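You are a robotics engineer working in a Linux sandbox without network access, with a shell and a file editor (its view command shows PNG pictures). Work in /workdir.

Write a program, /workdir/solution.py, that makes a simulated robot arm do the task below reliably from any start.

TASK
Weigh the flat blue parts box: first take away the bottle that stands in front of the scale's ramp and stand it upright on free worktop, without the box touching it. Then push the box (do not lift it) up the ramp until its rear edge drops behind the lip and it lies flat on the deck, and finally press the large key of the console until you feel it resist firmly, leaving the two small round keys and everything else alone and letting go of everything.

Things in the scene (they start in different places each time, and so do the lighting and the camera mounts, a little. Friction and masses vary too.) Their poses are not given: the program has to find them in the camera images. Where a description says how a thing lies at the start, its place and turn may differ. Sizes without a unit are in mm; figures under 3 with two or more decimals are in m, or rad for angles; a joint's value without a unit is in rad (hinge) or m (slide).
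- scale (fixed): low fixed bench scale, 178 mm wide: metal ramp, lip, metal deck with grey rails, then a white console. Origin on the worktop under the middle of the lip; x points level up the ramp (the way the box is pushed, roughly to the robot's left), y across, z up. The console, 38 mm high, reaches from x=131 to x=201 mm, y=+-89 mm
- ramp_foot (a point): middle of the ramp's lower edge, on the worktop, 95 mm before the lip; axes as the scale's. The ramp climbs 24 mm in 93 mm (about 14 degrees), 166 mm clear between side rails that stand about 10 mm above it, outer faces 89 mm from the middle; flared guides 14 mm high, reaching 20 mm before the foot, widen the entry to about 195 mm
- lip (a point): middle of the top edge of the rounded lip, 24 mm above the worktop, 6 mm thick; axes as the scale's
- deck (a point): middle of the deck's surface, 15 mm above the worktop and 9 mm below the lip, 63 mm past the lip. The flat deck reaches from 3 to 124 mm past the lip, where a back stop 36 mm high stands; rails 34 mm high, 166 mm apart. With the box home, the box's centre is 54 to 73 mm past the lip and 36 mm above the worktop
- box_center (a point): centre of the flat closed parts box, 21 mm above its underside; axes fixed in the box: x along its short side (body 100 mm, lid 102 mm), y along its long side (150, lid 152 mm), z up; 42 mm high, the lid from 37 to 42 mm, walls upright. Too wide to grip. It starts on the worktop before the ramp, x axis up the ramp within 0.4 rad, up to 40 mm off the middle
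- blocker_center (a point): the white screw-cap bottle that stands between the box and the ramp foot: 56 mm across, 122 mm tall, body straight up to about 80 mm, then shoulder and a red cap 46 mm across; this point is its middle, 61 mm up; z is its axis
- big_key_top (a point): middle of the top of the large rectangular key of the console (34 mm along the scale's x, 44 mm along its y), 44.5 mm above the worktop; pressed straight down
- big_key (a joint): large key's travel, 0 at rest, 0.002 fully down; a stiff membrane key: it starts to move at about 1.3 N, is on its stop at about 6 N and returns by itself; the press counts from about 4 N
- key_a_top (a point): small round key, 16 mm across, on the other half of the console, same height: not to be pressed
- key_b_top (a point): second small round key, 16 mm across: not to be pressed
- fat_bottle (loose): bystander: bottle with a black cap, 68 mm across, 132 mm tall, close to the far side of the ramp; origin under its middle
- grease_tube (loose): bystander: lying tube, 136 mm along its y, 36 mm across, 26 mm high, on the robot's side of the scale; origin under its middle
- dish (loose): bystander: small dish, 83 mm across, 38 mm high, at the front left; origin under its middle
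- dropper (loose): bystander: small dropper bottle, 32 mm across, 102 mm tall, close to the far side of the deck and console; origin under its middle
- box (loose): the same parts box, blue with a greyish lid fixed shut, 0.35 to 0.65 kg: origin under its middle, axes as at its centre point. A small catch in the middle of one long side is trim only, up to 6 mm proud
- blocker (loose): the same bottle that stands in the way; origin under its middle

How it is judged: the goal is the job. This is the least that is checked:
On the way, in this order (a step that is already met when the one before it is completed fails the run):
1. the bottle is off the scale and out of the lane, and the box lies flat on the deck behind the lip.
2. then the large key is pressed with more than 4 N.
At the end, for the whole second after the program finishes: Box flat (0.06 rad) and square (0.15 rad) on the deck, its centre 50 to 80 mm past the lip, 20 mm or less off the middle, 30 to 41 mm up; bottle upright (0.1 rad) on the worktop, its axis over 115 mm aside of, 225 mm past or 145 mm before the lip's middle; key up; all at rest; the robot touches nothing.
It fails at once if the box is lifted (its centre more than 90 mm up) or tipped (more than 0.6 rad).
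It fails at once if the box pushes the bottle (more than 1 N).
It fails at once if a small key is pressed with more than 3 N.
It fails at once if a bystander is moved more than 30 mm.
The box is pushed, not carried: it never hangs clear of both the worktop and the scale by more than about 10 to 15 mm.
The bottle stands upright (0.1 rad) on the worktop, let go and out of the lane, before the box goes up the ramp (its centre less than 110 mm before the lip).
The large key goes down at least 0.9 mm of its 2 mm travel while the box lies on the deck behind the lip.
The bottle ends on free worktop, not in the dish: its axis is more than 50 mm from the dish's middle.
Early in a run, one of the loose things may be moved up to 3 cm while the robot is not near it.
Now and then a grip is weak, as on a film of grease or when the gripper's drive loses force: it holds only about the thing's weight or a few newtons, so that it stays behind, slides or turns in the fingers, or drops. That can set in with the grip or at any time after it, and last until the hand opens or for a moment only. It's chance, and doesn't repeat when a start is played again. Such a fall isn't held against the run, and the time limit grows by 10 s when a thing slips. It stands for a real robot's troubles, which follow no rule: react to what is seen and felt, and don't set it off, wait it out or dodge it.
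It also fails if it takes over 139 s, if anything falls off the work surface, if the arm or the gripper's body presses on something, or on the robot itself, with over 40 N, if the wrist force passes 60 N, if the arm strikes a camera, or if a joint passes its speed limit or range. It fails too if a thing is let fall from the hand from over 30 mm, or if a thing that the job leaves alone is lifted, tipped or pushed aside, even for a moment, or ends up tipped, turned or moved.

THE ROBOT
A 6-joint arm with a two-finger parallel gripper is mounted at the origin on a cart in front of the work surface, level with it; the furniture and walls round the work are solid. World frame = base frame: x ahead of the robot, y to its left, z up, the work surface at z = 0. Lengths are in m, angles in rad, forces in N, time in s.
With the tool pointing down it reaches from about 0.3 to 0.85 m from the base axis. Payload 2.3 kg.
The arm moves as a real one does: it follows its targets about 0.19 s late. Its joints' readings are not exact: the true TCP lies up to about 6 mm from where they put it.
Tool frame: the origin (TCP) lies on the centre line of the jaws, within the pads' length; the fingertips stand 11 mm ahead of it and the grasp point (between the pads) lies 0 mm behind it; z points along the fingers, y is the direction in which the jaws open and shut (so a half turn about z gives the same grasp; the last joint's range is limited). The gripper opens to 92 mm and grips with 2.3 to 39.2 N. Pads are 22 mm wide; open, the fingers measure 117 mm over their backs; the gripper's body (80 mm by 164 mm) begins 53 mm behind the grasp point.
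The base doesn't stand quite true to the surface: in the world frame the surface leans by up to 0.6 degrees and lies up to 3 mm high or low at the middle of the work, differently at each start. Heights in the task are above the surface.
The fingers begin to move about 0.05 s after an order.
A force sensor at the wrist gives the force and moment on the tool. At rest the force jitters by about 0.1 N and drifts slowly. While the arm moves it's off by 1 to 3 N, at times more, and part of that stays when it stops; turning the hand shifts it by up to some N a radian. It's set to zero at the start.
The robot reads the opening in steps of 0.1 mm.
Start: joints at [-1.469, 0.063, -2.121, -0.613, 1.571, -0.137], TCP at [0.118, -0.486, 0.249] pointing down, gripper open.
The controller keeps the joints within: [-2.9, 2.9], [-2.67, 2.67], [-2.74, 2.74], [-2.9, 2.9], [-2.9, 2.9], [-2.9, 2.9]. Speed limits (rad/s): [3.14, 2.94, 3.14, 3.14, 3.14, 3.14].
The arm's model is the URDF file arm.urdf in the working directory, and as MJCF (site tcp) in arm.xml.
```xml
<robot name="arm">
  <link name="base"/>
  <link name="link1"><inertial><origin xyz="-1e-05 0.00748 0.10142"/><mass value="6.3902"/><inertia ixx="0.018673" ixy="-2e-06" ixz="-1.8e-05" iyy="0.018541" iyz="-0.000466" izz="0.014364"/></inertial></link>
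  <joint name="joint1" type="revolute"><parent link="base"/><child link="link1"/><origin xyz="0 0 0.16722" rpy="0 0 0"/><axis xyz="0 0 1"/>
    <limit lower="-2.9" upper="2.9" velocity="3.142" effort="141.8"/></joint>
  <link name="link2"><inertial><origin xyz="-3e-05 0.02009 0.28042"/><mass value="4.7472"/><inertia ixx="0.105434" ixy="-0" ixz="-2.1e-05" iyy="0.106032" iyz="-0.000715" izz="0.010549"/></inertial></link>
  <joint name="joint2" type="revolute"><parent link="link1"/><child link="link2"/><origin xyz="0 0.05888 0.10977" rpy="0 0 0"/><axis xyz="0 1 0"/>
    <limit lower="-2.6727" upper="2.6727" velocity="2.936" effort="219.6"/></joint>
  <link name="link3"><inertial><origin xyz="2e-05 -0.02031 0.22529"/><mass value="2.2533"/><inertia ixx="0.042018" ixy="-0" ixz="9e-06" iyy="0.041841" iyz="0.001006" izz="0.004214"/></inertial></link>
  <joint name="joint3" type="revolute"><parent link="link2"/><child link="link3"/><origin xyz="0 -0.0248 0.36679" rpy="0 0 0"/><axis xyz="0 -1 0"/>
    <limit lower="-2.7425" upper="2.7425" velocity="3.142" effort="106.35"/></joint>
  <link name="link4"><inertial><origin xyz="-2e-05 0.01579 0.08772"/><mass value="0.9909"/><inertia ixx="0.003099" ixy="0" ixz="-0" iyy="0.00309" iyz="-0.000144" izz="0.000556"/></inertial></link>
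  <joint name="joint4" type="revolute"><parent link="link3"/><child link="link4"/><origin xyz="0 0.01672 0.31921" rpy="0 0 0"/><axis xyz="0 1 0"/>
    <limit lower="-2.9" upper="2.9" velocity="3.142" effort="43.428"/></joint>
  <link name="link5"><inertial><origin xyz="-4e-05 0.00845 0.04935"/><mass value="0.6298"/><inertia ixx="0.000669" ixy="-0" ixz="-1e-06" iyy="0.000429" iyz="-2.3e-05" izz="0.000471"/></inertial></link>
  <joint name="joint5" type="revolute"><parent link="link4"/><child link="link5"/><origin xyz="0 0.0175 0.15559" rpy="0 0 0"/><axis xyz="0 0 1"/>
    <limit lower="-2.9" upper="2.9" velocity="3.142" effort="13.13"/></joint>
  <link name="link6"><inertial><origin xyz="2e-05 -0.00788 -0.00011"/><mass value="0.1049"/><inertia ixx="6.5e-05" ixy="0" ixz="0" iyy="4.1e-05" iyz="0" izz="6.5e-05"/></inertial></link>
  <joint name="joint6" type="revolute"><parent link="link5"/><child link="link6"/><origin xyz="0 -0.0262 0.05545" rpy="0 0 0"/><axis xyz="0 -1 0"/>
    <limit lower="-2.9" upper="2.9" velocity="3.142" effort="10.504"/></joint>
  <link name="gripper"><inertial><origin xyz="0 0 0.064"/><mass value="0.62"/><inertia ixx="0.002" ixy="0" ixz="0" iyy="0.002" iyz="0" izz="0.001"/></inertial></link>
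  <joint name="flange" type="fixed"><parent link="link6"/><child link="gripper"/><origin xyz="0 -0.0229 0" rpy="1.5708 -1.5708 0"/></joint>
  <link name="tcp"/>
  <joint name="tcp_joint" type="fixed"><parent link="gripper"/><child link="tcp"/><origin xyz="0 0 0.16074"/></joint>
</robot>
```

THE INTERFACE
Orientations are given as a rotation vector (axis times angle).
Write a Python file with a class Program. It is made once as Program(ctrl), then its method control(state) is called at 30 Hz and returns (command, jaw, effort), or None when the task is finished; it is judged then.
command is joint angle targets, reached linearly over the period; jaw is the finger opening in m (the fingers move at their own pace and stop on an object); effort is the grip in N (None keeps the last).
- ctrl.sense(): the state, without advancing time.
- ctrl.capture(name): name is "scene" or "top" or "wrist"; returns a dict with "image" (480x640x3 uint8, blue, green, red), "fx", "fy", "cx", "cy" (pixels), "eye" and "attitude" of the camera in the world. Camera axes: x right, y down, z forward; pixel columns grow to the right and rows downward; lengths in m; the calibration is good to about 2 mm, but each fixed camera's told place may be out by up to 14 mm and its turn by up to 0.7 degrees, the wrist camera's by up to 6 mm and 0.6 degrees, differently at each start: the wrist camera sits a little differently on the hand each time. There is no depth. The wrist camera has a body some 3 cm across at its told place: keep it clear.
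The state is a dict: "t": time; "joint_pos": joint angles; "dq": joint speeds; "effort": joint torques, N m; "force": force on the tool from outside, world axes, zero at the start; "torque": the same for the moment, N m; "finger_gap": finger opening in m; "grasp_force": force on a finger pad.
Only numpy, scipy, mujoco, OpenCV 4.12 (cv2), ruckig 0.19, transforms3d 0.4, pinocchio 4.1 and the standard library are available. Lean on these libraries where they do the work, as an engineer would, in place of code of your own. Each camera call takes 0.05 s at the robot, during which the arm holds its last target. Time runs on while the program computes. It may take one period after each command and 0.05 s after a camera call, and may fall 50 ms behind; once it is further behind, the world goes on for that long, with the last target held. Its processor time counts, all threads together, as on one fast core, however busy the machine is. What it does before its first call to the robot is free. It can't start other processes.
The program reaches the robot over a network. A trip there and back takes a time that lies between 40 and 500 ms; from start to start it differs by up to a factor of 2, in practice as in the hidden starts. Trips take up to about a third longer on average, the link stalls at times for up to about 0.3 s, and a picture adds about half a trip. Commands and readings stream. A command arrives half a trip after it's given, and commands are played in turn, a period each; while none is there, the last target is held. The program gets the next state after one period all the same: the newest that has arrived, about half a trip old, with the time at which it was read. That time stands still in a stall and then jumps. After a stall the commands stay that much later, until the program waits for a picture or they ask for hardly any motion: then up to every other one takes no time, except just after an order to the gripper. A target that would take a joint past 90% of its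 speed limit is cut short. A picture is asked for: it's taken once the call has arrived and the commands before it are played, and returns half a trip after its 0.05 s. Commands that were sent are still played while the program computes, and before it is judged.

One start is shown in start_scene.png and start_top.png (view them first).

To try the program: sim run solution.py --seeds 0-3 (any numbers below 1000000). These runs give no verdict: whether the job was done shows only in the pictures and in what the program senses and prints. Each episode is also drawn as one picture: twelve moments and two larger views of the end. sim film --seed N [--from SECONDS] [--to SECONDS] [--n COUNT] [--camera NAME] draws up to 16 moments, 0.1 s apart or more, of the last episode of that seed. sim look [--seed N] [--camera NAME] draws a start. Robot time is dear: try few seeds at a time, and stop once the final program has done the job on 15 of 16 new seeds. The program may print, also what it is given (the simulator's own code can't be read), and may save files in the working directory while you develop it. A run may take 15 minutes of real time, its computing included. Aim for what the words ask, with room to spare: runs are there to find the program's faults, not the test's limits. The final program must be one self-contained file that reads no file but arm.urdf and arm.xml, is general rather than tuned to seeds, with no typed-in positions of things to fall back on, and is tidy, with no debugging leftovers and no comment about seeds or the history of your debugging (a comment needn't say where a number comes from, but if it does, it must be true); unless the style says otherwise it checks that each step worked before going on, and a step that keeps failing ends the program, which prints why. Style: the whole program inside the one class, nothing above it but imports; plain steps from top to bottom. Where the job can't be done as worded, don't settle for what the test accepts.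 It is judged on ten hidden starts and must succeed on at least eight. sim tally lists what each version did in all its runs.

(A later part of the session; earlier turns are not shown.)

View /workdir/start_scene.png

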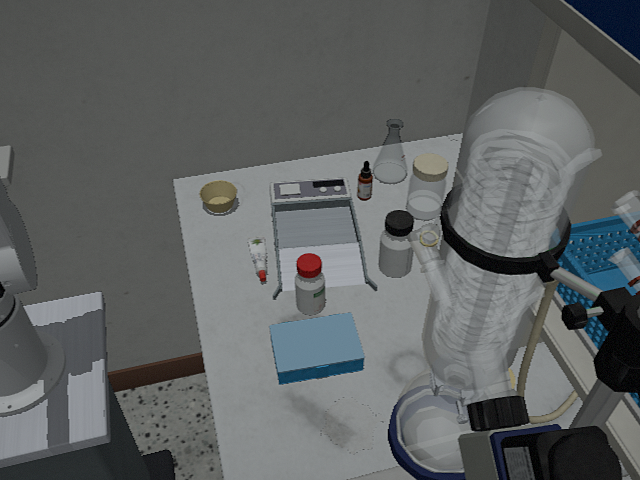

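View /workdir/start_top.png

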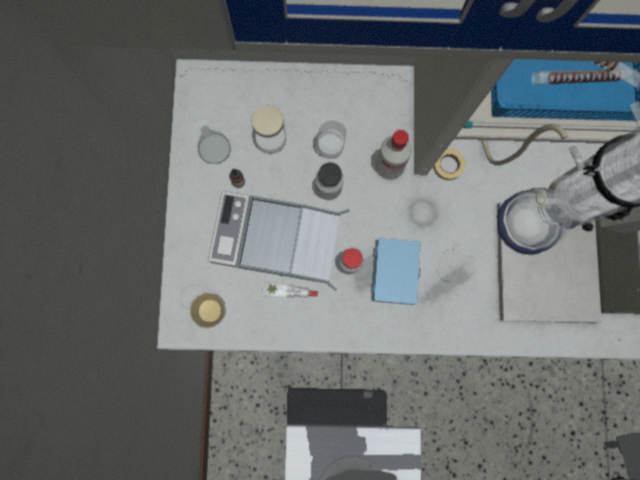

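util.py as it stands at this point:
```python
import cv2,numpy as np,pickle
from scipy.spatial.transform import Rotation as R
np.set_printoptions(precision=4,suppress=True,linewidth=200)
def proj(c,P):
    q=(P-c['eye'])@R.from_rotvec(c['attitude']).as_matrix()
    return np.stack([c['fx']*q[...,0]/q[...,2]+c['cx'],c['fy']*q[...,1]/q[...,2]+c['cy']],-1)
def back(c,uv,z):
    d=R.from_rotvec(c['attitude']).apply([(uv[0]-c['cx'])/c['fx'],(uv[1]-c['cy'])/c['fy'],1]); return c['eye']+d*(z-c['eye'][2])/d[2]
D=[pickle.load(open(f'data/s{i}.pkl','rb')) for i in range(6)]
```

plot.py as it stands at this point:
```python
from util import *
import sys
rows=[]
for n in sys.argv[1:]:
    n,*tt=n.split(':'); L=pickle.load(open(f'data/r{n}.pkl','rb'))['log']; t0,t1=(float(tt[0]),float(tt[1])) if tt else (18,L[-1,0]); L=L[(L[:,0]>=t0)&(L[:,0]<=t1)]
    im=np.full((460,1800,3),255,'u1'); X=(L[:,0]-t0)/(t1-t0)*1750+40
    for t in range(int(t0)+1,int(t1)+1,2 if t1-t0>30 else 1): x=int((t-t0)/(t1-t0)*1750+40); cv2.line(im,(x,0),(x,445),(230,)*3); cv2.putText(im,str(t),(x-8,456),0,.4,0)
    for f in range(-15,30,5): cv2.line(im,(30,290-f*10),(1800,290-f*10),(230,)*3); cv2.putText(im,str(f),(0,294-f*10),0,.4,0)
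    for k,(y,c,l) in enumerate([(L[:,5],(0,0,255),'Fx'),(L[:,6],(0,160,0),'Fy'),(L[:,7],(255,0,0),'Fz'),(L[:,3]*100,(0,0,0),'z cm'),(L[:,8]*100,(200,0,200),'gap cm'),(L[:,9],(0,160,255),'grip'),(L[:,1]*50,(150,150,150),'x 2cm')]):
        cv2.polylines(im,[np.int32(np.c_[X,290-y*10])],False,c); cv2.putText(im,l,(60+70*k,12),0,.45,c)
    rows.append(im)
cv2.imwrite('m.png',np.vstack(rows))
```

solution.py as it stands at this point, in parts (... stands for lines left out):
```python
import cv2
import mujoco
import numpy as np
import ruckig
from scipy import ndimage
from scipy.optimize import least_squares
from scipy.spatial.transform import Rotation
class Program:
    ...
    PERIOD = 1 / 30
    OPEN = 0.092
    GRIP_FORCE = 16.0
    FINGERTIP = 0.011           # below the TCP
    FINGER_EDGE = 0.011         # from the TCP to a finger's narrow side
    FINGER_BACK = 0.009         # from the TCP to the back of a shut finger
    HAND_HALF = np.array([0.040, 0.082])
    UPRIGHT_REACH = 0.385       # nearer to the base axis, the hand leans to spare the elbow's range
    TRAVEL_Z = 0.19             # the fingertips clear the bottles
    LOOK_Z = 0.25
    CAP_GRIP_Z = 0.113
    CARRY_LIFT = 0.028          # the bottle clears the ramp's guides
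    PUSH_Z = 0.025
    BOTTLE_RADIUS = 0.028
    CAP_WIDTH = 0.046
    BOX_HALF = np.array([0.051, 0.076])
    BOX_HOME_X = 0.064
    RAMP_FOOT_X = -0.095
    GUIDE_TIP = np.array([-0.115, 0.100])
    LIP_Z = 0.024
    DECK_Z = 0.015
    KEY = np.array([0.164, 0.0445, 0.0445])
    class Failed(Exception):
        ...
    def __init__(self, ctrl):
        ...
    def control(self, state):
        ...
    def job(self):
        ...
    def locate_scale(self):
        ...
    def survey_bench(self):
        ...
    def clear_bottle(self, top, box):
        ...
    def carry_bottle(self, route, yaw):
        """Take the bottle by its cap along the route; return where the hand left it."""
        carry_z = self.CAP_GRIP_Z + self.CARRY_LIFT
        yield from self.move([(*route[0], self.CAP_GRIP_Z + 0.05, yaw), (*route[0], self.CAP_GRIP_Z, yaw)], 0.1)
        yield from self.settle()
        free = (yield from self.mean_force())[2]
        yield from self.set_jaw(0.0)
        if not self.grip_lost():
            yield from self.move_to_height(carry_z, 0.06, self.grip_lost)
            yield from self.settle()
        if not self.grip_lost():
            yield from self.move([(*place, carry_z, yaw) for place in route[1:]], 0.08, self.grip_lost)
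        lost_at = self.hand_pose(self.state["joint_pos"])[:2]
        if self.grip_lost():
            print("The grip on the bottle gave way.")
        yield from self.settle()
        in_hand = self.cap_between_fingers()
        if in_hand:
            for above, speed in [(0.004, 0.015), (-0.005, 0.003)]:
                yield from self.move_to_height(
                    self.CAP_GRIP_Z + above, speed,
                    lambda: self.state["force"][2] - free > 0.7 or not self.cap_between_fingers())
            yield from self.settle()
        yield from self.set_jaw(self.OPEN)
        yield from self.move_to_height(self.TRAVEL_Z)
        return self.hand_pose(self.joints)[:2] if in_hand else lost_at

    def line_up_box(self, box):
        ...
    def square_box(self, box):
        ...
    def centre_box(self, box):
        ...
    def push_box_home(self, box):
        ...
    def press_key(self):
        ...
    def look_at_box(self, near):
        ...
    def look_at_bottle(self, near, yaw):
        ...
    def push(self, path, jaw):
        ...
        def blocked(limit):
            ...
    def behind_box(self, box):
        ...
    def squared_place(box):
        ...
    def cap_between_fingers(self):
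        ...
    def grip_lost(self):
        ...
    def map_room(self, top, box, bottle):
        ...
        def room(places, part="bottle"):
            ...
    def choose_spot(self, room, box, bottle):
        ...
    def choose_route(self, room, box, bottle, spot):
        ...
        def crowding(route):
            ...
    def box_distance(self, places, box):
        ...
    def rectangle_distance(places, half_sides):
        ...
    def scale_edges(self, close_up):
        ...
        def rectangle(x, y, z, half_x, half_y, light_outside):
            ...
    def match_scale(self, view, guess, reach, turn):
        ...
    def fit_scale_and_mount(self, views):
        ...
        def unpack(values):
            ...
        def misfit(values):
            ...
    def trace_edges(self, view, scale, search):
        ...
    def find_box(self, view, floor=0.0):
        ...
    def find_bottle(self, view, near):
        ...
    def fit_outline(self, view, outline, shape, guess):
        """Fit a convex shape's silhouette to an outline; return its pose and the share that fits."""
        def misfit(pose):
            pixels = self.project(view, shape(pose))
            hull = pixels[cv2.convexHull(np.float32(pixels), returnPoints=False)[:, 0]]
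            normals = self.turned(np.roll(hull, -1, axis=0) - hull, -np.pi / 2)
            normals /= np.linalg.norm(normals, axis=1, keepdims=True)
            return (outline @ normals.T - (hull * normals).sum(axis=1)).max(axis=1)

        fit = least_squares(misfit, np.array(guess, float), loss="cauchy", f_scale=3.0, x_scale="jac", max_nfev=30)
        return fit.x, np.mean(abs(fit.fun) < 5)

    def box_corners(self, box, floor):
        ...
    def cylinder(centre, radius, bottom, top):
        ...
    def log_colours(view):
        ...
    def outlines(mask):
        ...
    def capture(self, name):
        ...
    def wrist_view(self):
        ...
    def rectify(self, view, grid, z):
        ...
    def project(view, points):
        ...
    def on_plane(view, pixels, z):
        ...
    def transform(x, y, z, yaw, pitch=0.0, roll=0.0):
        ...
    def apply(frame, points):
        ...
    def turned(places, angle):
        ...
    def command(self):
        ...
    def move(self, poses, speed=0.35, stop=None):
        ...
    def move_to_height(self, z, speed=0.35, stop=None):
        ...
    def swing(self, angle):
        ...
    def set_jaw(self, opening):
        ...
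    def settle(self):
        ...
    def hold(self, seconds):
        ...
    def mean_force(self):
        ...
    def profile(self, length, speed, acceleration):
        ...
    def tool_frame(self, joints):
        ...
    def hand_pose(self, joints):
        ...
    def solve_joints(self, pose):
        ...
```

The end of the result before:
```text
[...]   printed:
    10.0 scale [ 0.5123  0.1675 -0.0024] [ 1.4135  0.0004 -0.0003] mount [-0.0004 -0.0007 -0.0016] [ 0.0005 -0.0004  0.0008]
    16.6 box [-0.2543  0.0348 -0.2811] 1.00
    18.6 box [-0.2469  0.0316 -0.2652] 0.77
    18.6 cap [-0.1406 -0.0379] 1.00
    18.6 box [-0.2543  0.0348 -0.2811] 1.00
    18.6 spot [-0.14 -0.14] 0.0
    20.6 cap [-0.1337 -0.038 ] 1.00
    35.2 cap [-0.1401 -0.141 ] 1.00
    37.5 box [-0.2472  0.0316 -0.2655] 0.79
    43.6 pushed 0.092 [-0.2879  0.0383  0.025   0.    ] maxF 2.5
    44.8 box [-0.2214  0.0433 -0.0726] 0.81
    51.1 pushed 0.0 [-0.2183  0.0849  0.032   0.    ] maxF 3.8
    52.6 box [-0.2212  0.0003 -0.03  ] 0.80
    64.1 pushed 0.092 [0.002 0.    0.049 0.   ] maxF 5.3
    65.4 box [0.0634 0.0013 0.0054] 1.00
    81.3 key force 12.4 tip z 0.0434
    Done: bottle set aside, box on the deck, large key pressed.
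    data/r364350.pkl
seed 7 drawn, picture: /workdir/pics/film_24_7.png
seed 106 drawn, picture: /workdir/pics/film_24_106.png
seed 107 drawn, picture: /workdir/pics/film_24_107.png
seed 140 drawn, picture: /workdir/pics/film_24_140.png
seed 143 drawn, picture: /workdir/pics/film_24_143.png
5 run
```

```bash
cd /workdir; sim film --seed 143 --from 45 --to 65 --n 16 | tee f.txt; cp $(grep -o '/workdir.*png' f.txt) m2.png; cat > t8.py <<'E'
from util import *
import sys
exec(open('solution.py').read())
class C:
    def sense(s): return D[0][0]['st']
U=[]
for n in sys.argv[1:]:
    r=pickle.load(open(f'data/r{n}.pkl','rb')); p=Program(C()); row=[]
    for i in (5,6,7,-1):
        v=r['views'][i]; im=v['image'].copy(); B,G,Rr=p.log_colours(dict(image=np.float32(im)))
        for o in p.outlines((B-Rr>.13)&(G-Rr>.11))+p.outlines(Rr-np.maximum(B,G)>.45): cv2.polylines(im,[np.int32(o)],True,(0,255,0),2)
        row.append(cv2.resize(im,(480,360),interpolation=cv2.INTER_AREA))
    U.append(np.hstack(row))
cv2.imwrite('m.png',np.vstack(U))
E
python t8.py 364350 354102 345002 363792
```

View /workdir/m2.png

View /workdir/m.png

```text
picture: /workdir/pics/part_0_143.png
```

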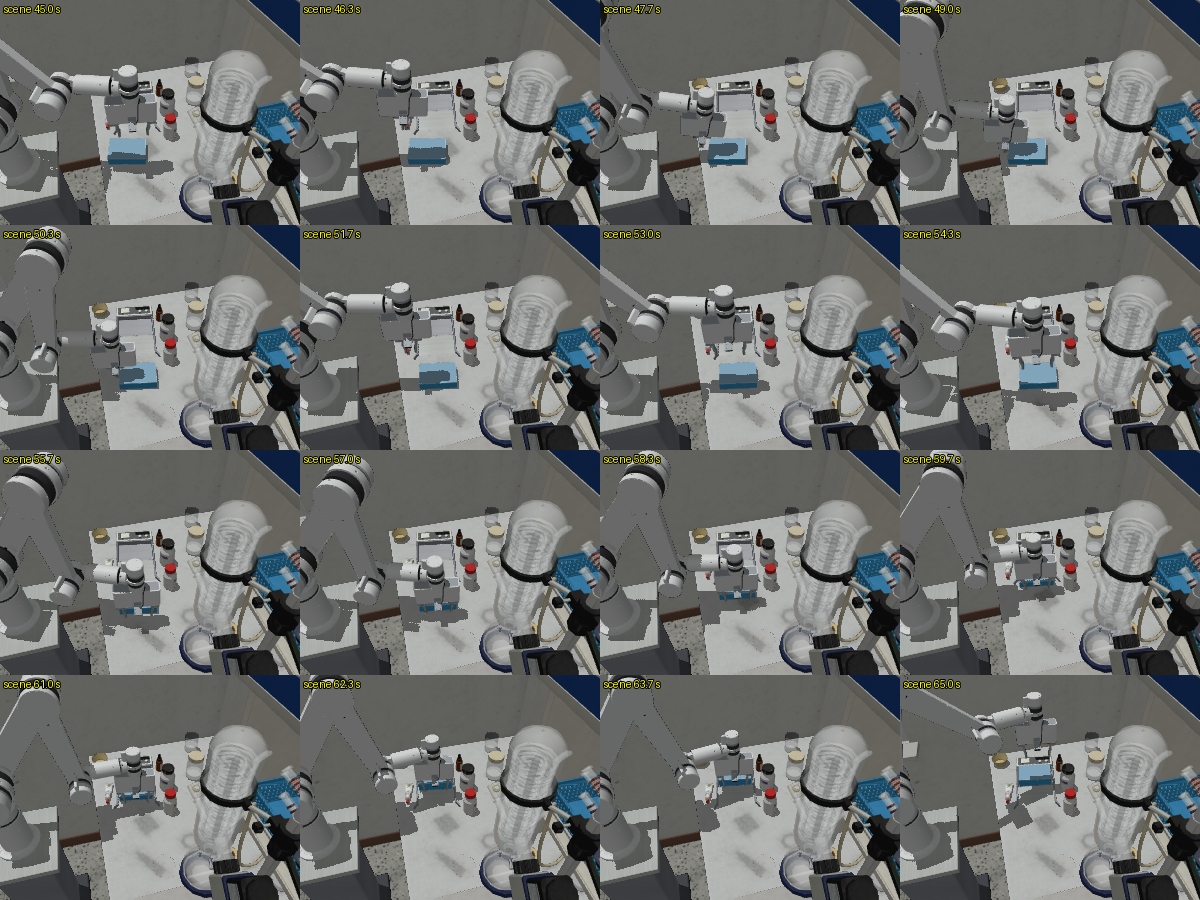

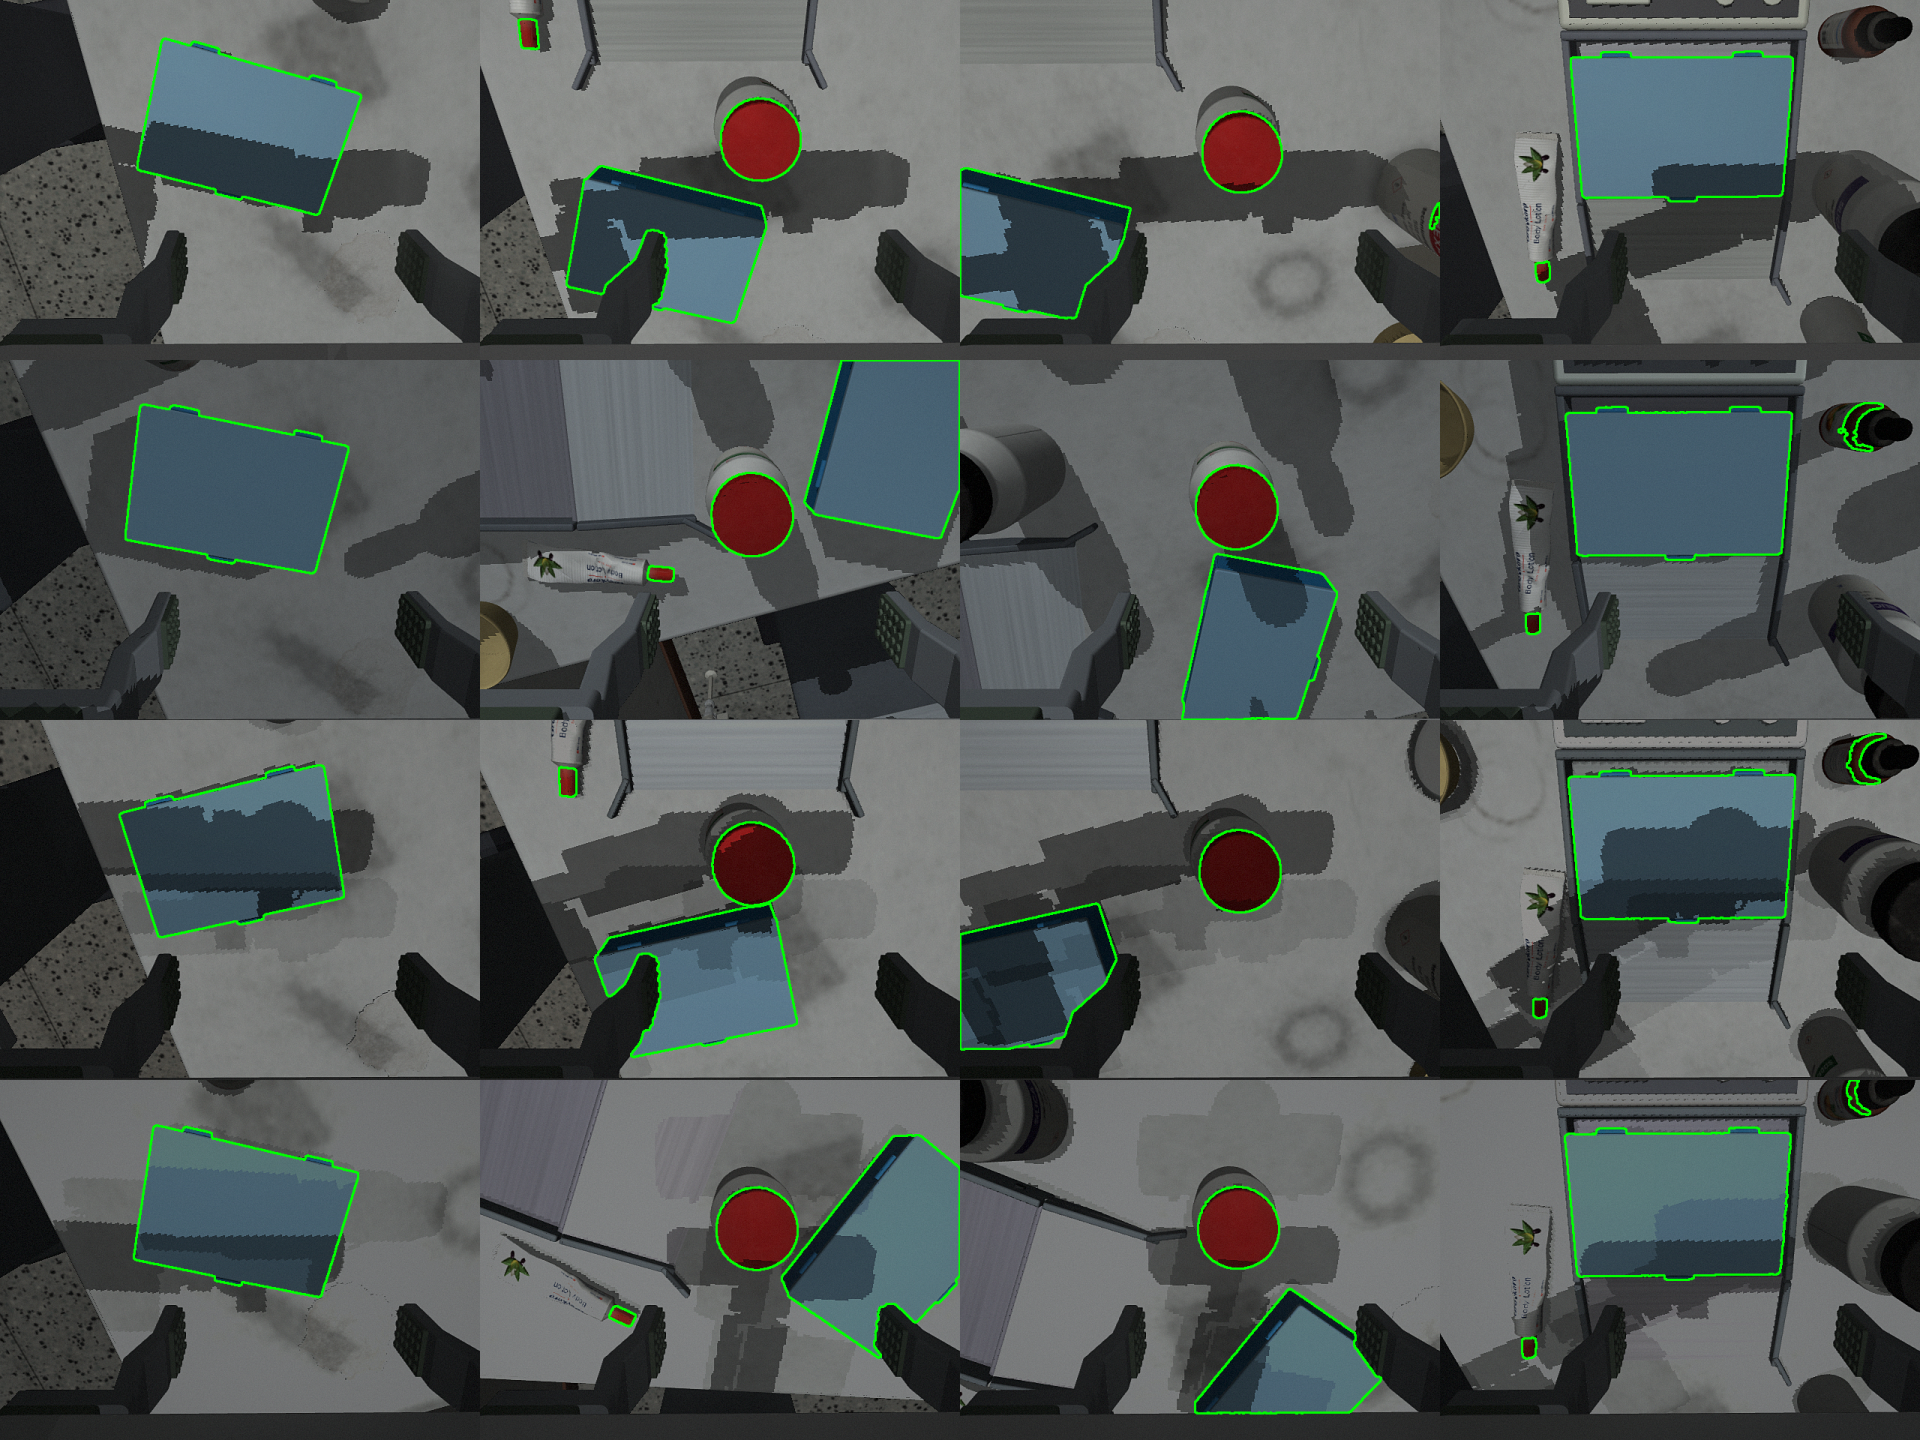

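```bash
cd /workdir; cat > t9.py <<'E'
from util import *
import glob
exec(open('solution.py').read())
class C:
    def sense(s): return D[0][0]['st']
for n in sorted(glob.glob('data/r*.pkl')):
    r=pickle.load(open(n,'rb')); p=Program(C()); o=[]
    if len(r['views'])<9: continue
    for i,fl in ((5,0),(6,None),(7,None),(-1,.015)):
        v=r['views'][i]; v=dict(v,image=np.float32(v['image']),pose=np.linalg.inv(r['scale'])@v['pose']@r['mount']); B,G,Rr=p.log_colours(v)
        if fl is None:
            c=max(p.outlines(Rr-np.maximum(B,G)>.45),key=lambda c:cv2.contourArea(np.float32(c))); g=p.on_plane(v,c,.122).mean(0)
            o.append(p.fit_outline(v,c,lambda q:p.cylinder(q[:2],.023,.104+q[2],.122+q[2]),(*g,0.001))[0][2])
        else:
            c=max(p.outlines((B-Rr>.13)&(G-Rr>.11)),key=len); g=p.find_box(v,fl)
            o.append(p.fit_outline(v,c,lambda q:p.box_corners(q[:3],fl+q[3]),(*g,0.001))[0][3])
    print(n,(np.array(o)*1e3).round(1),[e[1][0] for e in r['ev'] if 'key' in e[1][0]])
E
python t9.py
```

```text
data/r312554.pkl [ -7.3  -8.7 -10.3  -2.6] ['key force 12.3 tip z 0.0397']
data/r333056.pkl [-7.1 -9.3 -9.1 -3.4] ['key force 11.9 tip z 0.0429']
data/r334659.pkl [-1.6 -5.1 -4.6 -1.1] ['key force 13.5 tip z 0.0426']
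data/r342874.pkl [-5.  -7.2 -8.2 -1.5] ['key force 12.4 tip z 0.0423']
data/r345002.pkl [-5.8 -8.1 -8.7 -1.5] ['key force 11.5 tip z 0.0422']
data/r345910.pkl [-4.8 -7.4 -8.6 -2.5] ['key force 12.6 tip z 0.0386']
data/r346941.pkl [-2.6 -5.8 -7.1 -1.1] ['key force 12.8 tip z 0.0402']
data/r354102.pkl [-1.7 -4.4 -4.8 -0.9] ['key force 12.3 tip z 0.0397']
data/r362392.pkl [-3.6 -6.4 -7.3 -1.7] ['key force 17.9 tip z 0.0418']
data/r363258.pkl [-3.3 -8.  -6.2 -1.6] ['key force 13.8 tip z 0.0411']
data/r363792.pkl [-2.5 -6.7 -7.8 -1. ] ['key force 12.5 tip z 0.0455']
data/r364350.pkl [ -8.7 -10.  -10.8  -4.9] ['key force 12.4 tip z 0.0434']
```

```bash
cd /workdir; sed -i 's/CAP_GRIP_Z = 0.113/CAP_GRIP_Z = 0.111/; s/abs(fit.fun) < 5/abs(fit.fun) < 7/; s/self.CAP_GRIP_Z + above, speed,/min(self.CAP_GRIP_Z + above, self.hand_pose(self.joints)[2]), speed,/' solution.py
cat solution.py wrap.py > dev.py; cat >> dev.py <<'E'
    tries=0; k=0
    def carry_bottle(s,*a):
        s.tries+=1; s.k=0; s.say('try',s.tries); return (yield from super().carry_bottle(*a))
    def command(s):
        q,j,e=super().command()
        if j==0 and s.tries==1: e=2.3
        if j==0 and s.tries==2:
            s.k+=1
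            if 105<s.k<112: j=.05
        return q,j,e
E
sim run dev.py --seeds 8-9
```

```text
seed 8: ran (89.0 s, 0.89 s of it while the program computed)
  peaks (forces smoothed over 0.04 s; joint_speed as a share of its limit): {'wrist_N': 15.32, 'joint_speed': 0.6}
  printed:
    10.2 scale [0.5453 0.2027 0.0002] [ 1.4388  0.0007 -0.0004] mount [ 0.0004 -0.0003  0.    ] [-0.0001  0.0002  0.0012]
    16.8 box [-0.2511 -0.0047 -0.0916] 1.00
    19.0 box [-0.2462 -0.0054 -0.0793] 1.00
    19.0 cap [-0.1365 -0.0066] 1.00
    19.0 box [-0.2511 -0.0047 -0.0916] 1.00
    19.0 spot [-0.135  0.15 ] 0.0
    20.8 cap [-0.1333 -0.0071] 1.00
    20.8 try 1
    The grip on the bottle gave way.
    28.2 cap [-0.1333 -0.007 ] 1.00
    28.2 try 2
    The grip on the bottle gave way.
    38.5 cap [-0.1436  0.0722] 1.00
    38.5 try 3
    53.9 cap [-0.1348  0.1488] 1.00
    56.2 box [-0.2462 -0.0054 -0.0803] 1.00
    68.5 pushed 0.092 [0.002 0.    0.049 0.   ] maxF 5.9
    69.8 box [ 0.0628  0.0002 -0.0026] 1.00
    87.4 key force 12.0 tip z 0.0395
    Done: bottle set aside, box on the deck, large key pressed.
    data/r336297.pkl
seed 9: ran (107.61 s, 0.95 s of it while the program computed)
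  peaks (forces smoothed over 0.04 s; joint_speed as a share of its limit): {'wrist_N': 16.89, 'joint_speed': 0.6}
  printed:
    10.7 scale [ 0.5577  0.1669 -0.0006] [1.4455 0.0006 0.0001] mount [-0.0016  0.0017  0.0002] [ 0.0008 -0.0038 -0.0021]
    17.6 box [-0.2507  0.0334  0.2787] 1.00
    19.7 box [-0.2491  0.0349  0.2955] 1.00
    19.7 cap [-0.1376 -0.0113] 1.00
    19.7 box [-0.2507  0.0334  0.2787] 1.00
    19.7 spot [-0.145  0.15 ] 0.0
    21.9 cap [-0.1371 -0.0099] 1.00
    21.9 try 1
    The grip on the bottle gave way.
    30.0 cap [-0.1371 -0.01  ] 1.00
    30.0 try 2
    The grip on the bottle gave way.
    40.9 cap [-0.1476  0.0604] 1.00
    40.9 try 3
    56.7 cap [-0.145  0.148] 1.00
    59.3 box [-0.2491  0.0349  0.2957] 1.00
    65.5 pushed 0.092 [-0.2874  0.0275  0.025   0.    ] maxF 1.4
    66.8 box [-0.221   0.0229  0.0951] 1.00
    72.9 pushed 0.0 [-0.2269  0.0847  0.032   0.    ] maxF 2.2
    74.5 box [-0.2207  0.001   0.0729] 1.00
    86.3 pushed 0.092 [0.002 0.    0.049 0.   ] maxF 4.2
    87.7 box [ 0.0623 -0.0031  0.0023] 1.00
    105.9 key force 12.3 tip z 0.0393
    Done: bottle set aside, box on the deck, large key pressed.
    data/r344761.pkl
seed 8 drawn, picture: /workdir/pics/film_26_8.png
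seed 9 drawn, picture: /workdir/pics/film_26_9.png
2 run
```

```bash
cd /workdir; sed -n 1,320p solution.py; awk 'length>120{print FILENAME": "FNR}' solution.py; sim run solution.py --seeds 2000-2007
```

```text
import cv2
import mujoco
import numpy as np
import ruckig
from scipy import ndimage
from scipy.optimize import least_squares
from scipy.spatial.transform import Rotation


class Program:
    """Clears the bottle away, pushes the box onto the scale and presses the large key.

    Places are in the scale's frame (origin under the lip, x up the ramp) unless called world.
    A hand pose is (x, y, z, yaw) of the TCP, fingers down; at yaw 0 the wrist camera is on the
    +x side of the hand. Steps that move the arm are generators: one command per period.
    """

    PERIOD = 1 / 30
    OPEN = 0.092
    GRIP_FORCE = 16.0
    FINGERTIP = 0.011           # below the TCP
    FINGER_EDGE = 0.011         # from the TCP to a finger's narrow side
    FINGER_BACK = 0.009         # from the TCP to the back of a shut finger
    HAND_HALF = np.array([0.040, 0.082])
    UPRIGHT_REACH = 0.385       # nearer to the base axis, the hand leans to spare the elbow's range
    TRAVEL_Z = 0.19             # the fingertips clear the bottles
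    LOOK_Z = 0.25
    CAP_GRIP_Z = 0.111
    CARRY_LIFT = 0.028          # the bottle clears the ramp's guides
    PUSH_Z = 0.025
    BOTTLE_RADIUS = 0.028
    CAP_WIDTH = 0.046
    BOX_HALF = np.array([0.051, 0.076])
    BOX_HOME_X = 0.064
    RAMP_FOOT_X = -0.095
    GUIDE_TIP = np.array([-0.115, 0.100])
    LIP_Z = 0.024
    DECK_Z = 0.015
    KEY = np.array([0.164, 0.0445, 0.0445])

    class Failed(Exception):
        """A step did not work and the job can't go on."""

    def __init__(self, ctrl):
        cv2.setNumThreads(1)
        self.ctrl = ctrl
        self.model = mujoco.MjModel.from_xml_path("arm.xml")
        self.data = mujoco.MjData(self.model)
        self.edge_points, self.edge_normals = self.scale_edges(close_up=True)
        self.scale = np.eye(4)      # the scale's frame in the world
        self.mount = np.eye(4)      # the true wrist camera in the frame of the told one
        self.state = ctrl.sense()
        self.joints = np.array(self.state["joint_pos"])
        self.start_joints = self.joints.copy()
        self.jaw = self.OPEN
        self.steps = self.job()

    def control(self, state):
        self.state = state
        try:
            return next(self.steps, None)
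        except self.Failed as reason:
            print(f"Stopped: {reason}")
            return None

    # ------------------------------------------------------------------ the job

    def job(self):
        yield from self.locate_scale()
        top = yield from self.survey_bench()
        box = yield from self.look_at_box(self.find_box(top))
        yield from self.clear_bottle(top, box)
        box = yield from self.line_up_box(box)
        yield from self.push_box_home(box)
        yield from self.press_key()
        print("Done: bottle set aside, box on the deck, large key pressed.")

    def locate_scale(self):
        """Find the scale from above, then measure it and the camera mount from three sides."""
        self.scale = self.match_scale(self.capture("top"), self.transform(0.5, 0, 0, np.pi / 2), 0.5, 0.7)
        yield from self.swing(0.0)
        views = []
        for pose in [(0.12, -0.02, self.LOOK_Z, 0), (0.07, 0.02, self.LOOK_Z, -np.pi / 2),
                     (0.13, 0.02, self.LOOK_Z, -np.pi)]:
            yield from self.move([pose])
            yield from self.settle()
            views.append(self.capture("wrist"))
        self.scale, self.mount = self.fit_scale_and_mount(views)

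    def survey_bench(self):
        """Swing the arm out of sight and return a fresh top view, tied to the scale seen in it."""
        ahead = self.hand_pose(np.r_[0.0, self.start_joints[1:]])
        yield from self.move([ahead])
        yield from self.swing(-1.1)
        yield from self.settle()
        top = self.capture("top")
        top["pose"] = np.linalg.inv(self.match_scale(top, self.scale, 0.3, 0.0)) @ top["pose"]
        yield from self.swing(0.0)
        return top

    def clear_bottle(self, top, box):
        """Stand the bottle beside the lane, taking it anew wherever a slip leaves it."""
        bottle = self.find_bottle(top, (box[:2] + (self.RAMP_FOOT_X, 0)) / 2)
        room = self.map_room(top, self.find_box(top), bottle)
        spot, yaw = self.choose_spot(room, box, bottle)
        bottle = yield from self.look_at_bottle(bottle, yaw)
        for _ in range(4):
            left_at = yield from self.carry_bottle(self.choose_route(room, box, bottle, spot), yaw)
            bottle = yield from self.look_at_bottle(left_at, yaw)
            if np.linalg.norm(bottle - spot) < 0.01:
                return
        raise self.Failed("the bottle could not be brought to its place")

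    def carry_bottle(self, route, yaw):
        """Take the bottle by its cap along the route; return where the hand left it."""
        carry_z = self.CAP_GRIP_Z + self.CARRY_LIFT
        yield from self.move([(*route[0], self.CAP_GRIP_Z + 0.05, yaw), (*route[0], self.CAP_GRIP_Z, yaw)], 0.1)
        yield from self.settle()
        free = (yield from self.mean_force())[2]
        yield from self.set_jaw(0.0)
        if not self.grip_lost():
            yield from self.move_to_height(carry_z, 0.06, self.grip_lost)
            yield from self.settle()
        if not self.grip_lost():
            yield from self.move([(*place, carry_z, yaw) for place in route[1:]], 0.08, self.grip_lost)
        lost_at = self.hand_pose(self.state["joint_pos"])[:2]
        if self.grip_lost():
            print("The grip on the bottle gave way.")
        yield from self.settle()
        in_hand = self.cap_between_fingers()
        if in_hand:
            for above, speed in [(0.004, 0.015), (-0.005, 0.003)]:
                yield from self.move_to_height(
                    min(self.CAP_GRIP_Z + above, self.hand_pose(self.joints)[2]), speed,
                    lambda: self.state["force"][2] - free > 0.7 or not self.cap_between_fingers())
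            yield from self.settle()
        yield from self.set_jaw(self.OPEN)
        yield from self.move_to_height(self.TRAVEL_Z)
        return self.hand_pose(self.joints)[:2] if in_hand else lost_at

    def line_up_box(self, box):
        """Nudge the box on the worktop until it is square to the ramp and in its middle."""
        for _ in range(6):
            box = yield from self.look_at_box(box)
            if abs(box[2]) > 0.15:
                yield from self.square_box(box)
            elif abs(box[1]) > 0.008:
                yield from self.centre_box(box)
            else:
                return box
        raise self.Failed("the box could not be lined up with the ramp")

    def square_box(self, box):
        """Push the rear wall with both fingers until it lies against both."""
        x, y = self.behind_box(box)
        end_x = self.squared_place(box)[0] - self.BOX_HALF[0] - self.FINGER_EDGE
        yield from self.push([(x, y, self.PUSH_Z, 0), (end_x, y, self.PUSH_Z, 0)], self.OPEN)

    def centre_box(self, box):
        """Push the middle of the outer side wall with the back of the shut fingers."""
        outward = np.sign(box[1]) * np.array([-np.sin(box[2]), np.cos(box[2])])
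        touch = box[:2] + outward * (self.BOX_HALF[1] + self.FINGER_BACK)
        yield from self.push([(*(touch + outward * way), self.PUSH_Z + 0.007, 0)
                              for way in (0.018, -abs(box[1]))], 0.0)

    def push_box_home(self, box):
        """Push the box up the ramp and over the lip, the fingers rising with the ramp."""
        end_x = self.BOX_HOME_X - self.BOX_HALF[0] - self.FINGER_EDGE
        # The fingers climb a little faster than the box, so that their friction doesn't press it down.
        ramp_x = [self.RAMP_FOOT_X - 0.02, -0.033]
        ramp_z = [self.PUSH_Z, self.PUSH_Z + self.LIP_Z]
        entry_x = self.GUIDE_TIP[0] - 2 * self.BOX_HALF[0] - self.FINGER_EDGE
        for _ in range(3):
            start = self.behind_box(box)
            places = [start] + [(x, 0) for x in (entry_x, *ramp_x, end_x) if x > start[0]]
            yield from self.push([(x, y, np.interp(x, ramp_x, ramp_z), 0) for x, y in places], self.OPEN)
            ahead = self.hand_pose(self.joints)[0] + self.FINGER_EDGE + self.BOX_HALF[0]
            box = yield from self.look_at_box((ahead, 0))
            if box[0] > 0.057 and abs(box[1]) < 0.015 and abs(box[2]) < 0.08:
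                return
            end_x += 0.003
        raise self.Failed("the box does not lie behind the lip")

    def press_key(self):
        """Feel for the large key with the shut fingertips and press it onto its stop."""
        x, y, key_z = self.KEY + (0, 0, self.FINGERTIP)
        self.jaw = 0.0
        # The camera is turned towards the deck, so that nothing juts out past the console.
        yield from self.move([(self.BOX_HOME_X, 0, self.TRAVEL_Z, -np.pi)])
        yield from self.move([(x, y, key_z + 0.07, -np.pi)])
        yield from self.move_to_height(key_z + 0.009)
        yield from self.settle()
        free = (yield from self.mean_force())[2]
        for speed, limit in [(0.002, 1.2), (0.0006, 8.5)]:
            yield from self.move_to_height(key_z - 0.012, speed, lambda: self.state["force"][2] - free > limit)
            yield from self.hold(0.6)
        force = (yield from self.mean_force())[2] - free
        yield from self.move_to_height(key_z + 0.07)
        yield from self.settle()
        if force < 7:
            raise self.Failed("the large key did not resist firmly")

    # ------------------------------------------------------------------ parts of the steps

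    def look_at_box(self, near):
        yield from self.move([(near[0] - 0.02, near[1] - 0.02, self.TRAVEL_Z, 0)])
        view = yield from self.wrist_view()
        return self.find_box(view, np.interp(near[0], [-0.145, -0.04], [0, self.DECK_Z]))

    def look_at_bottle(self, near, yaw):
        yield from self.move([(*(near - self.turned((0.03, 0), yaw)), self.TRAVEL_Z, yaw)])
        view = yield from self.wrist_view()
        return self.find_bottle(view, near)

    def push(self, path, jaw):
        """Come down at the path's start, follow it unless the box jams, back off and rise."""
        first = np.array(path[0])
        self.jaw = jaw
        yield from self.move([(*first[:2], self.TRAVEL_Z, first[3])])
        yield from self.move_to_height(first[2] + 0.04)
        free = self.state["force"]

        def blocked(limit):
            return lambda: np.linalg.norm(self.state["force"] - free) > limit

        if (yield from self.move([first], 0.05, blocked(10))):
            if not (yield from self.move(path[1:], 0.045, blocked(22))):
                print("The box jammed.")
            back = np.r_[first[:2] - path[-1][:2], 0, 0]
            yield from self.move([self.hand_pose(self.joints) + 0.012 * back / np.linalg.norm(back)])
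        yield from self.move_to_height(self.TRAVEL_Z)
        self.jaw = self.OPEN

    def behind_box(self, box):
        """Where the open fingers can come down behind the box's rear wall."""
        x, y, yaw = box
        reach = self.BOX_HALF @ (np.cos(yaw), abs(np.sin(yaw)))
        return x - reach - self.FINGER_EDGE - 0.014, y - 0.5 * self.BOX_HALF[0] * np.sin(yaw)

    @staticmethod
    def squared_place(box):
        """Where the box's centre gets to while it is being squared."""
        return np.array([box[0] + 0.08 * abs(box[2]), box[1] - 0.04 * box[2]])

    def cap_between_fingers(self):
        return self.state["finger_gap"] > self.CAP_WIDTH - 0.01

    def grip_lost(self):
        return not self.cap_between_fingers() or self.state["grasp_force"] < 0.4 * self.GRIP_FORCE

    # ------------------------------------------------------------------ finding room for the bottle

    def map_room(self, top, box, bottle):
        """Return room(places, part): the distances to sure obstacles and to possible ones, shadows included."""
        cell, corner = 0.002, np.array([-0.5, -0.4])
        grid = corner + cell * np.moveaxis(np.mgrid[:320, :400], 0, -1)
        x, y = grid[..., 0], grid[..., 1]
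        known = np.uint8((x > self.GUIDE_TIP[0]) & (abs(y) < np.interp(x, [-0.115, -0.09], [0.104, 0.09])))
        for points in (self.box_corners(box, 0.0), self.cylinder(bottle, self.BOTTLE_RADIUS, 0.0, 0.122)):
            cells = (self.on_plane(top, self.project(top, points), 0.0) - corner) / cell
            cv2.fillConvexPoly(known, cv2.convexHull(np.int32(cells[:, ::-1].round())), 1)
        unknown = ndimage.distance_transform_edt(known == 0) > 5

        picture = np.log(cv2.GaussianBlur(self.rectify(top, grid, 0.0), (0, 0), 1.0) + 8)
        around = picture[unknown & (x > -0.35) & (x < -0.1) & (y > -0.22) & (y < 0.12)]
        lit = around.sum(axis=1) >= np.percentile(around.sum(axis=1), 70)
        picture -= around[lit].mean(axis=0)
        shade = picture.mean(axis=2)
        sure = ndimage.binary_opening(unknown & ((np.ptp(picture, axis=2) > 0.16) | (shade < -0.8)))
        edges = ndimage.gaussian_gradient_magnitude(shade, 0.8) > 0.045
        possible = sure | ndimage.binary_opening(unknown & (edges | (shade < -0.45)))
        # Grey parts next to a coloured or black one are taken to belong to the same thing.
        sure = possible & (ndimage.distance_transform_edt(~sure) * cell < 0.03)
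        # Holding the cap, the fingers pass over the tube and the bench's edge on the robot's side,
        # and the hand's body also over the bottles beside the scale.
        far_side = y < -0.125
        zones = {"bottle": True, "fingers": far_side, "body": far_side & ((x < self.RAMP_FOOT_X) | (y < -0.235))}
        maps = {part: [cell * ndimage.distance_transform_edt(~(mask & zone)) for mask in (sure, possible)]
                for part, zone in zones.items()}

        def room(places, part="bottle"):
            cells = np.moveaxis((places - corner) / cell, -1, 0)
            return np.array([ndimage.map_coordinates(distances, cells, order=1) for distances in maps[part]])

        return room

    def choose_spot(self, room, box, bottle):
        """Return the place beside the lane, and the hand's yaw there, with the most room all round."""
        spots = np.array([(x, side * y, 0) for x in np.arange(-0.23, -0.11, 0.005)
                          for y in np.arange(0.14, 0.2, 0.005) for side in (-1, 1)])
        spots = spots[np.linalg.norm(self.apply(self.scale, spots), axis=1) > self.UPRIGHT_REACH, :2]
        squared = self.squared_place(box)
        pushes = [self.behind_box(box), squared - (0.06, 0)]
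        pushes += [squared + self.turned((0, side * 0.11), 0.3 * box[2])
                   for side in (-1, 1) if side * squared[1] > -0.005]
        to_work = np.min([self.box_distance(spots, box), self.box_distance(spots, (*squared, 0)),
                          *(self.rectangle_distance(spots - hand, self.HAND_HALF) for hand in pushes)], axis=0)
        bottle_gap = np.minimum(room(spots), to_work) - self.BOTTLE_RADIUS
        body = [self.HAND_HALF * (i, j) for i in np.linspace(-1, 1, 5) for j in np.linspace(-1, 1, 9)]
        camera = [(x, y) for x in (0.06, 0.08, 0.1) for y in (0, 0.02, 0.04)]
        choices = []
        for yaw in np.linspace(-np.pi / 2, 0, 5):
            hand_gaps = [room(spots[:, None] + self.turned(points, yaw), part).min(axis=2)
                         for part, points in [("body", body + camera), ("fingers", [(0, -0.06), (0, 0.06)])]]
            gap, cautious_gap = np.clip(np.min([bottle_gap, *hand_gaps], axis=0), 0, 0.04)
            merit = gap + 0.7 * cautious_gap - 0.05 * np.linalg.norm(spots - bottle, axis=1) + 0.001 * yaw
            best = merit.argmax()
            choices.append((merit[best], gap[best], best, yaw))
        _, gap, best, yaw = max(choices)
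        if gap < 0.005:
            raise self.Failed("there is no free worktop for the bottle")
        return spots[best], yaw

    def choose_route(self, room, box, bottle, spot):
        """Return start, bend and end of the way that keeps farthest from box, guides and clutter."""
        def crowding(route):
            legs = [np.linspace(a, b, 20) for a, b in zip(route, route[1:])]
            places = np.vstack(legs)
            guide = np.linalg.norm(places - self.GUIDE_TIP * (1, np.sign(spot[1])), axis=1)
            gaps = np.array([self.box_distance(places, box), guide + 0.015, room(places)[0] + 0.015,
seed 2000: ran (81.48 s, 0.91 s of it while the program computed)
  peaks (forces smoothed over 0.04 s; joint_speed as a share of its limit): {'wrist_N': 15.78, 'joint_speed': 0.6}
  printed:
    Done: bottle set aside, box on the deck, large key pressed.
seed 2001: ran (90.45 s, 0.93 s of it while the program computed)
  peaks (forces smoothed over 0.04 s; joint_speed as a share of its limit): {'wrist_N': 17.67, 'joint_speed': 0.6}
  printed:
    Done: bottle set aside, box on the deck, large key pressed.
seed 2002: ran (86.28 s, 0.91 s of it while the program computed)
  peaks (forces smoothed over 0.04 s; joint_speed as a share of its limit): {'wrist_N': 14.91, 'joint_speed': 0.59}
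  printed:
    Done: bottle set aside, box on the deck, large key pressed.
seed 2003: ran (21.82 s, 0.93 s of it while the program computed)
  peaks (forces smoothed over 0.04 s; joint_speed as a share of its limit): {'wrist_N': 1.88, 'joint_speed': 0.61}
  printed:
    Stopped: there is no free worktop for the bottle
seed 2004: ran (84.69 s, 0.97 s of it while the program computed)
  peaks (forces smoothed over 0.04 s; joint_speed as a share of its limit): {'wrist_N': 16.18, 'joint_speed': 0.59}
  printed:
    Done: bottle set aside, box on the deck, large key pressed.
seed 2005: ran (78.2 s, 0.9 s of it while the program computed)
  peaks (forces smoothed over 0.04 s; joint_speed as a share of its limit): {'wrist_N': 15.64, 'joint_speed': 0.6}
  printed:
    Done: bottle set aside, box on the deck, large key pressed.
seed 2006: ran (80.19 s, 0.92 s of it while the program computed)
  peaks (forces smoothed over 0.04 s; joint_speed as a share of its limit): {'wrist_N': 17.15, 'joint_speed': 0.6}
  printed:
    Done: bottle set aside, box on the deck, large key pressed.
seed 2007: ran (86.43 s, 0.94 s of it while the program computed)
  peaks (forces smoothed over 0.04 s; joint_speed as a share of its limit): {'wrist_N': 15.97, 'joint_speed': 0.6}
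  printed:
    Done: bottle set aside, box on the deck, large key pressed.
seed 2000 drawn, picture: /workdir/pics/film_34_2000.png
seed 2001 drawn, picture: /workdir/pics/film_34_2001.png
seed 2002 drawn, picture: /workdir/pics/film_34_2002.png
seed 2003 drawn, picture: /workdir/pics/film_34_2003.png
seed 2004 drawn, picture: /workdir/pics/film_34_2004.png
seed 2005 drawn, picture: /workdir/pics/film_34_2005.png
seed 2006 drawn, picture: /workdir/pics/film_34_2006.png
seed 2007 drawn, picture: /workdir/pics/film_34_2007.png
8 run
```

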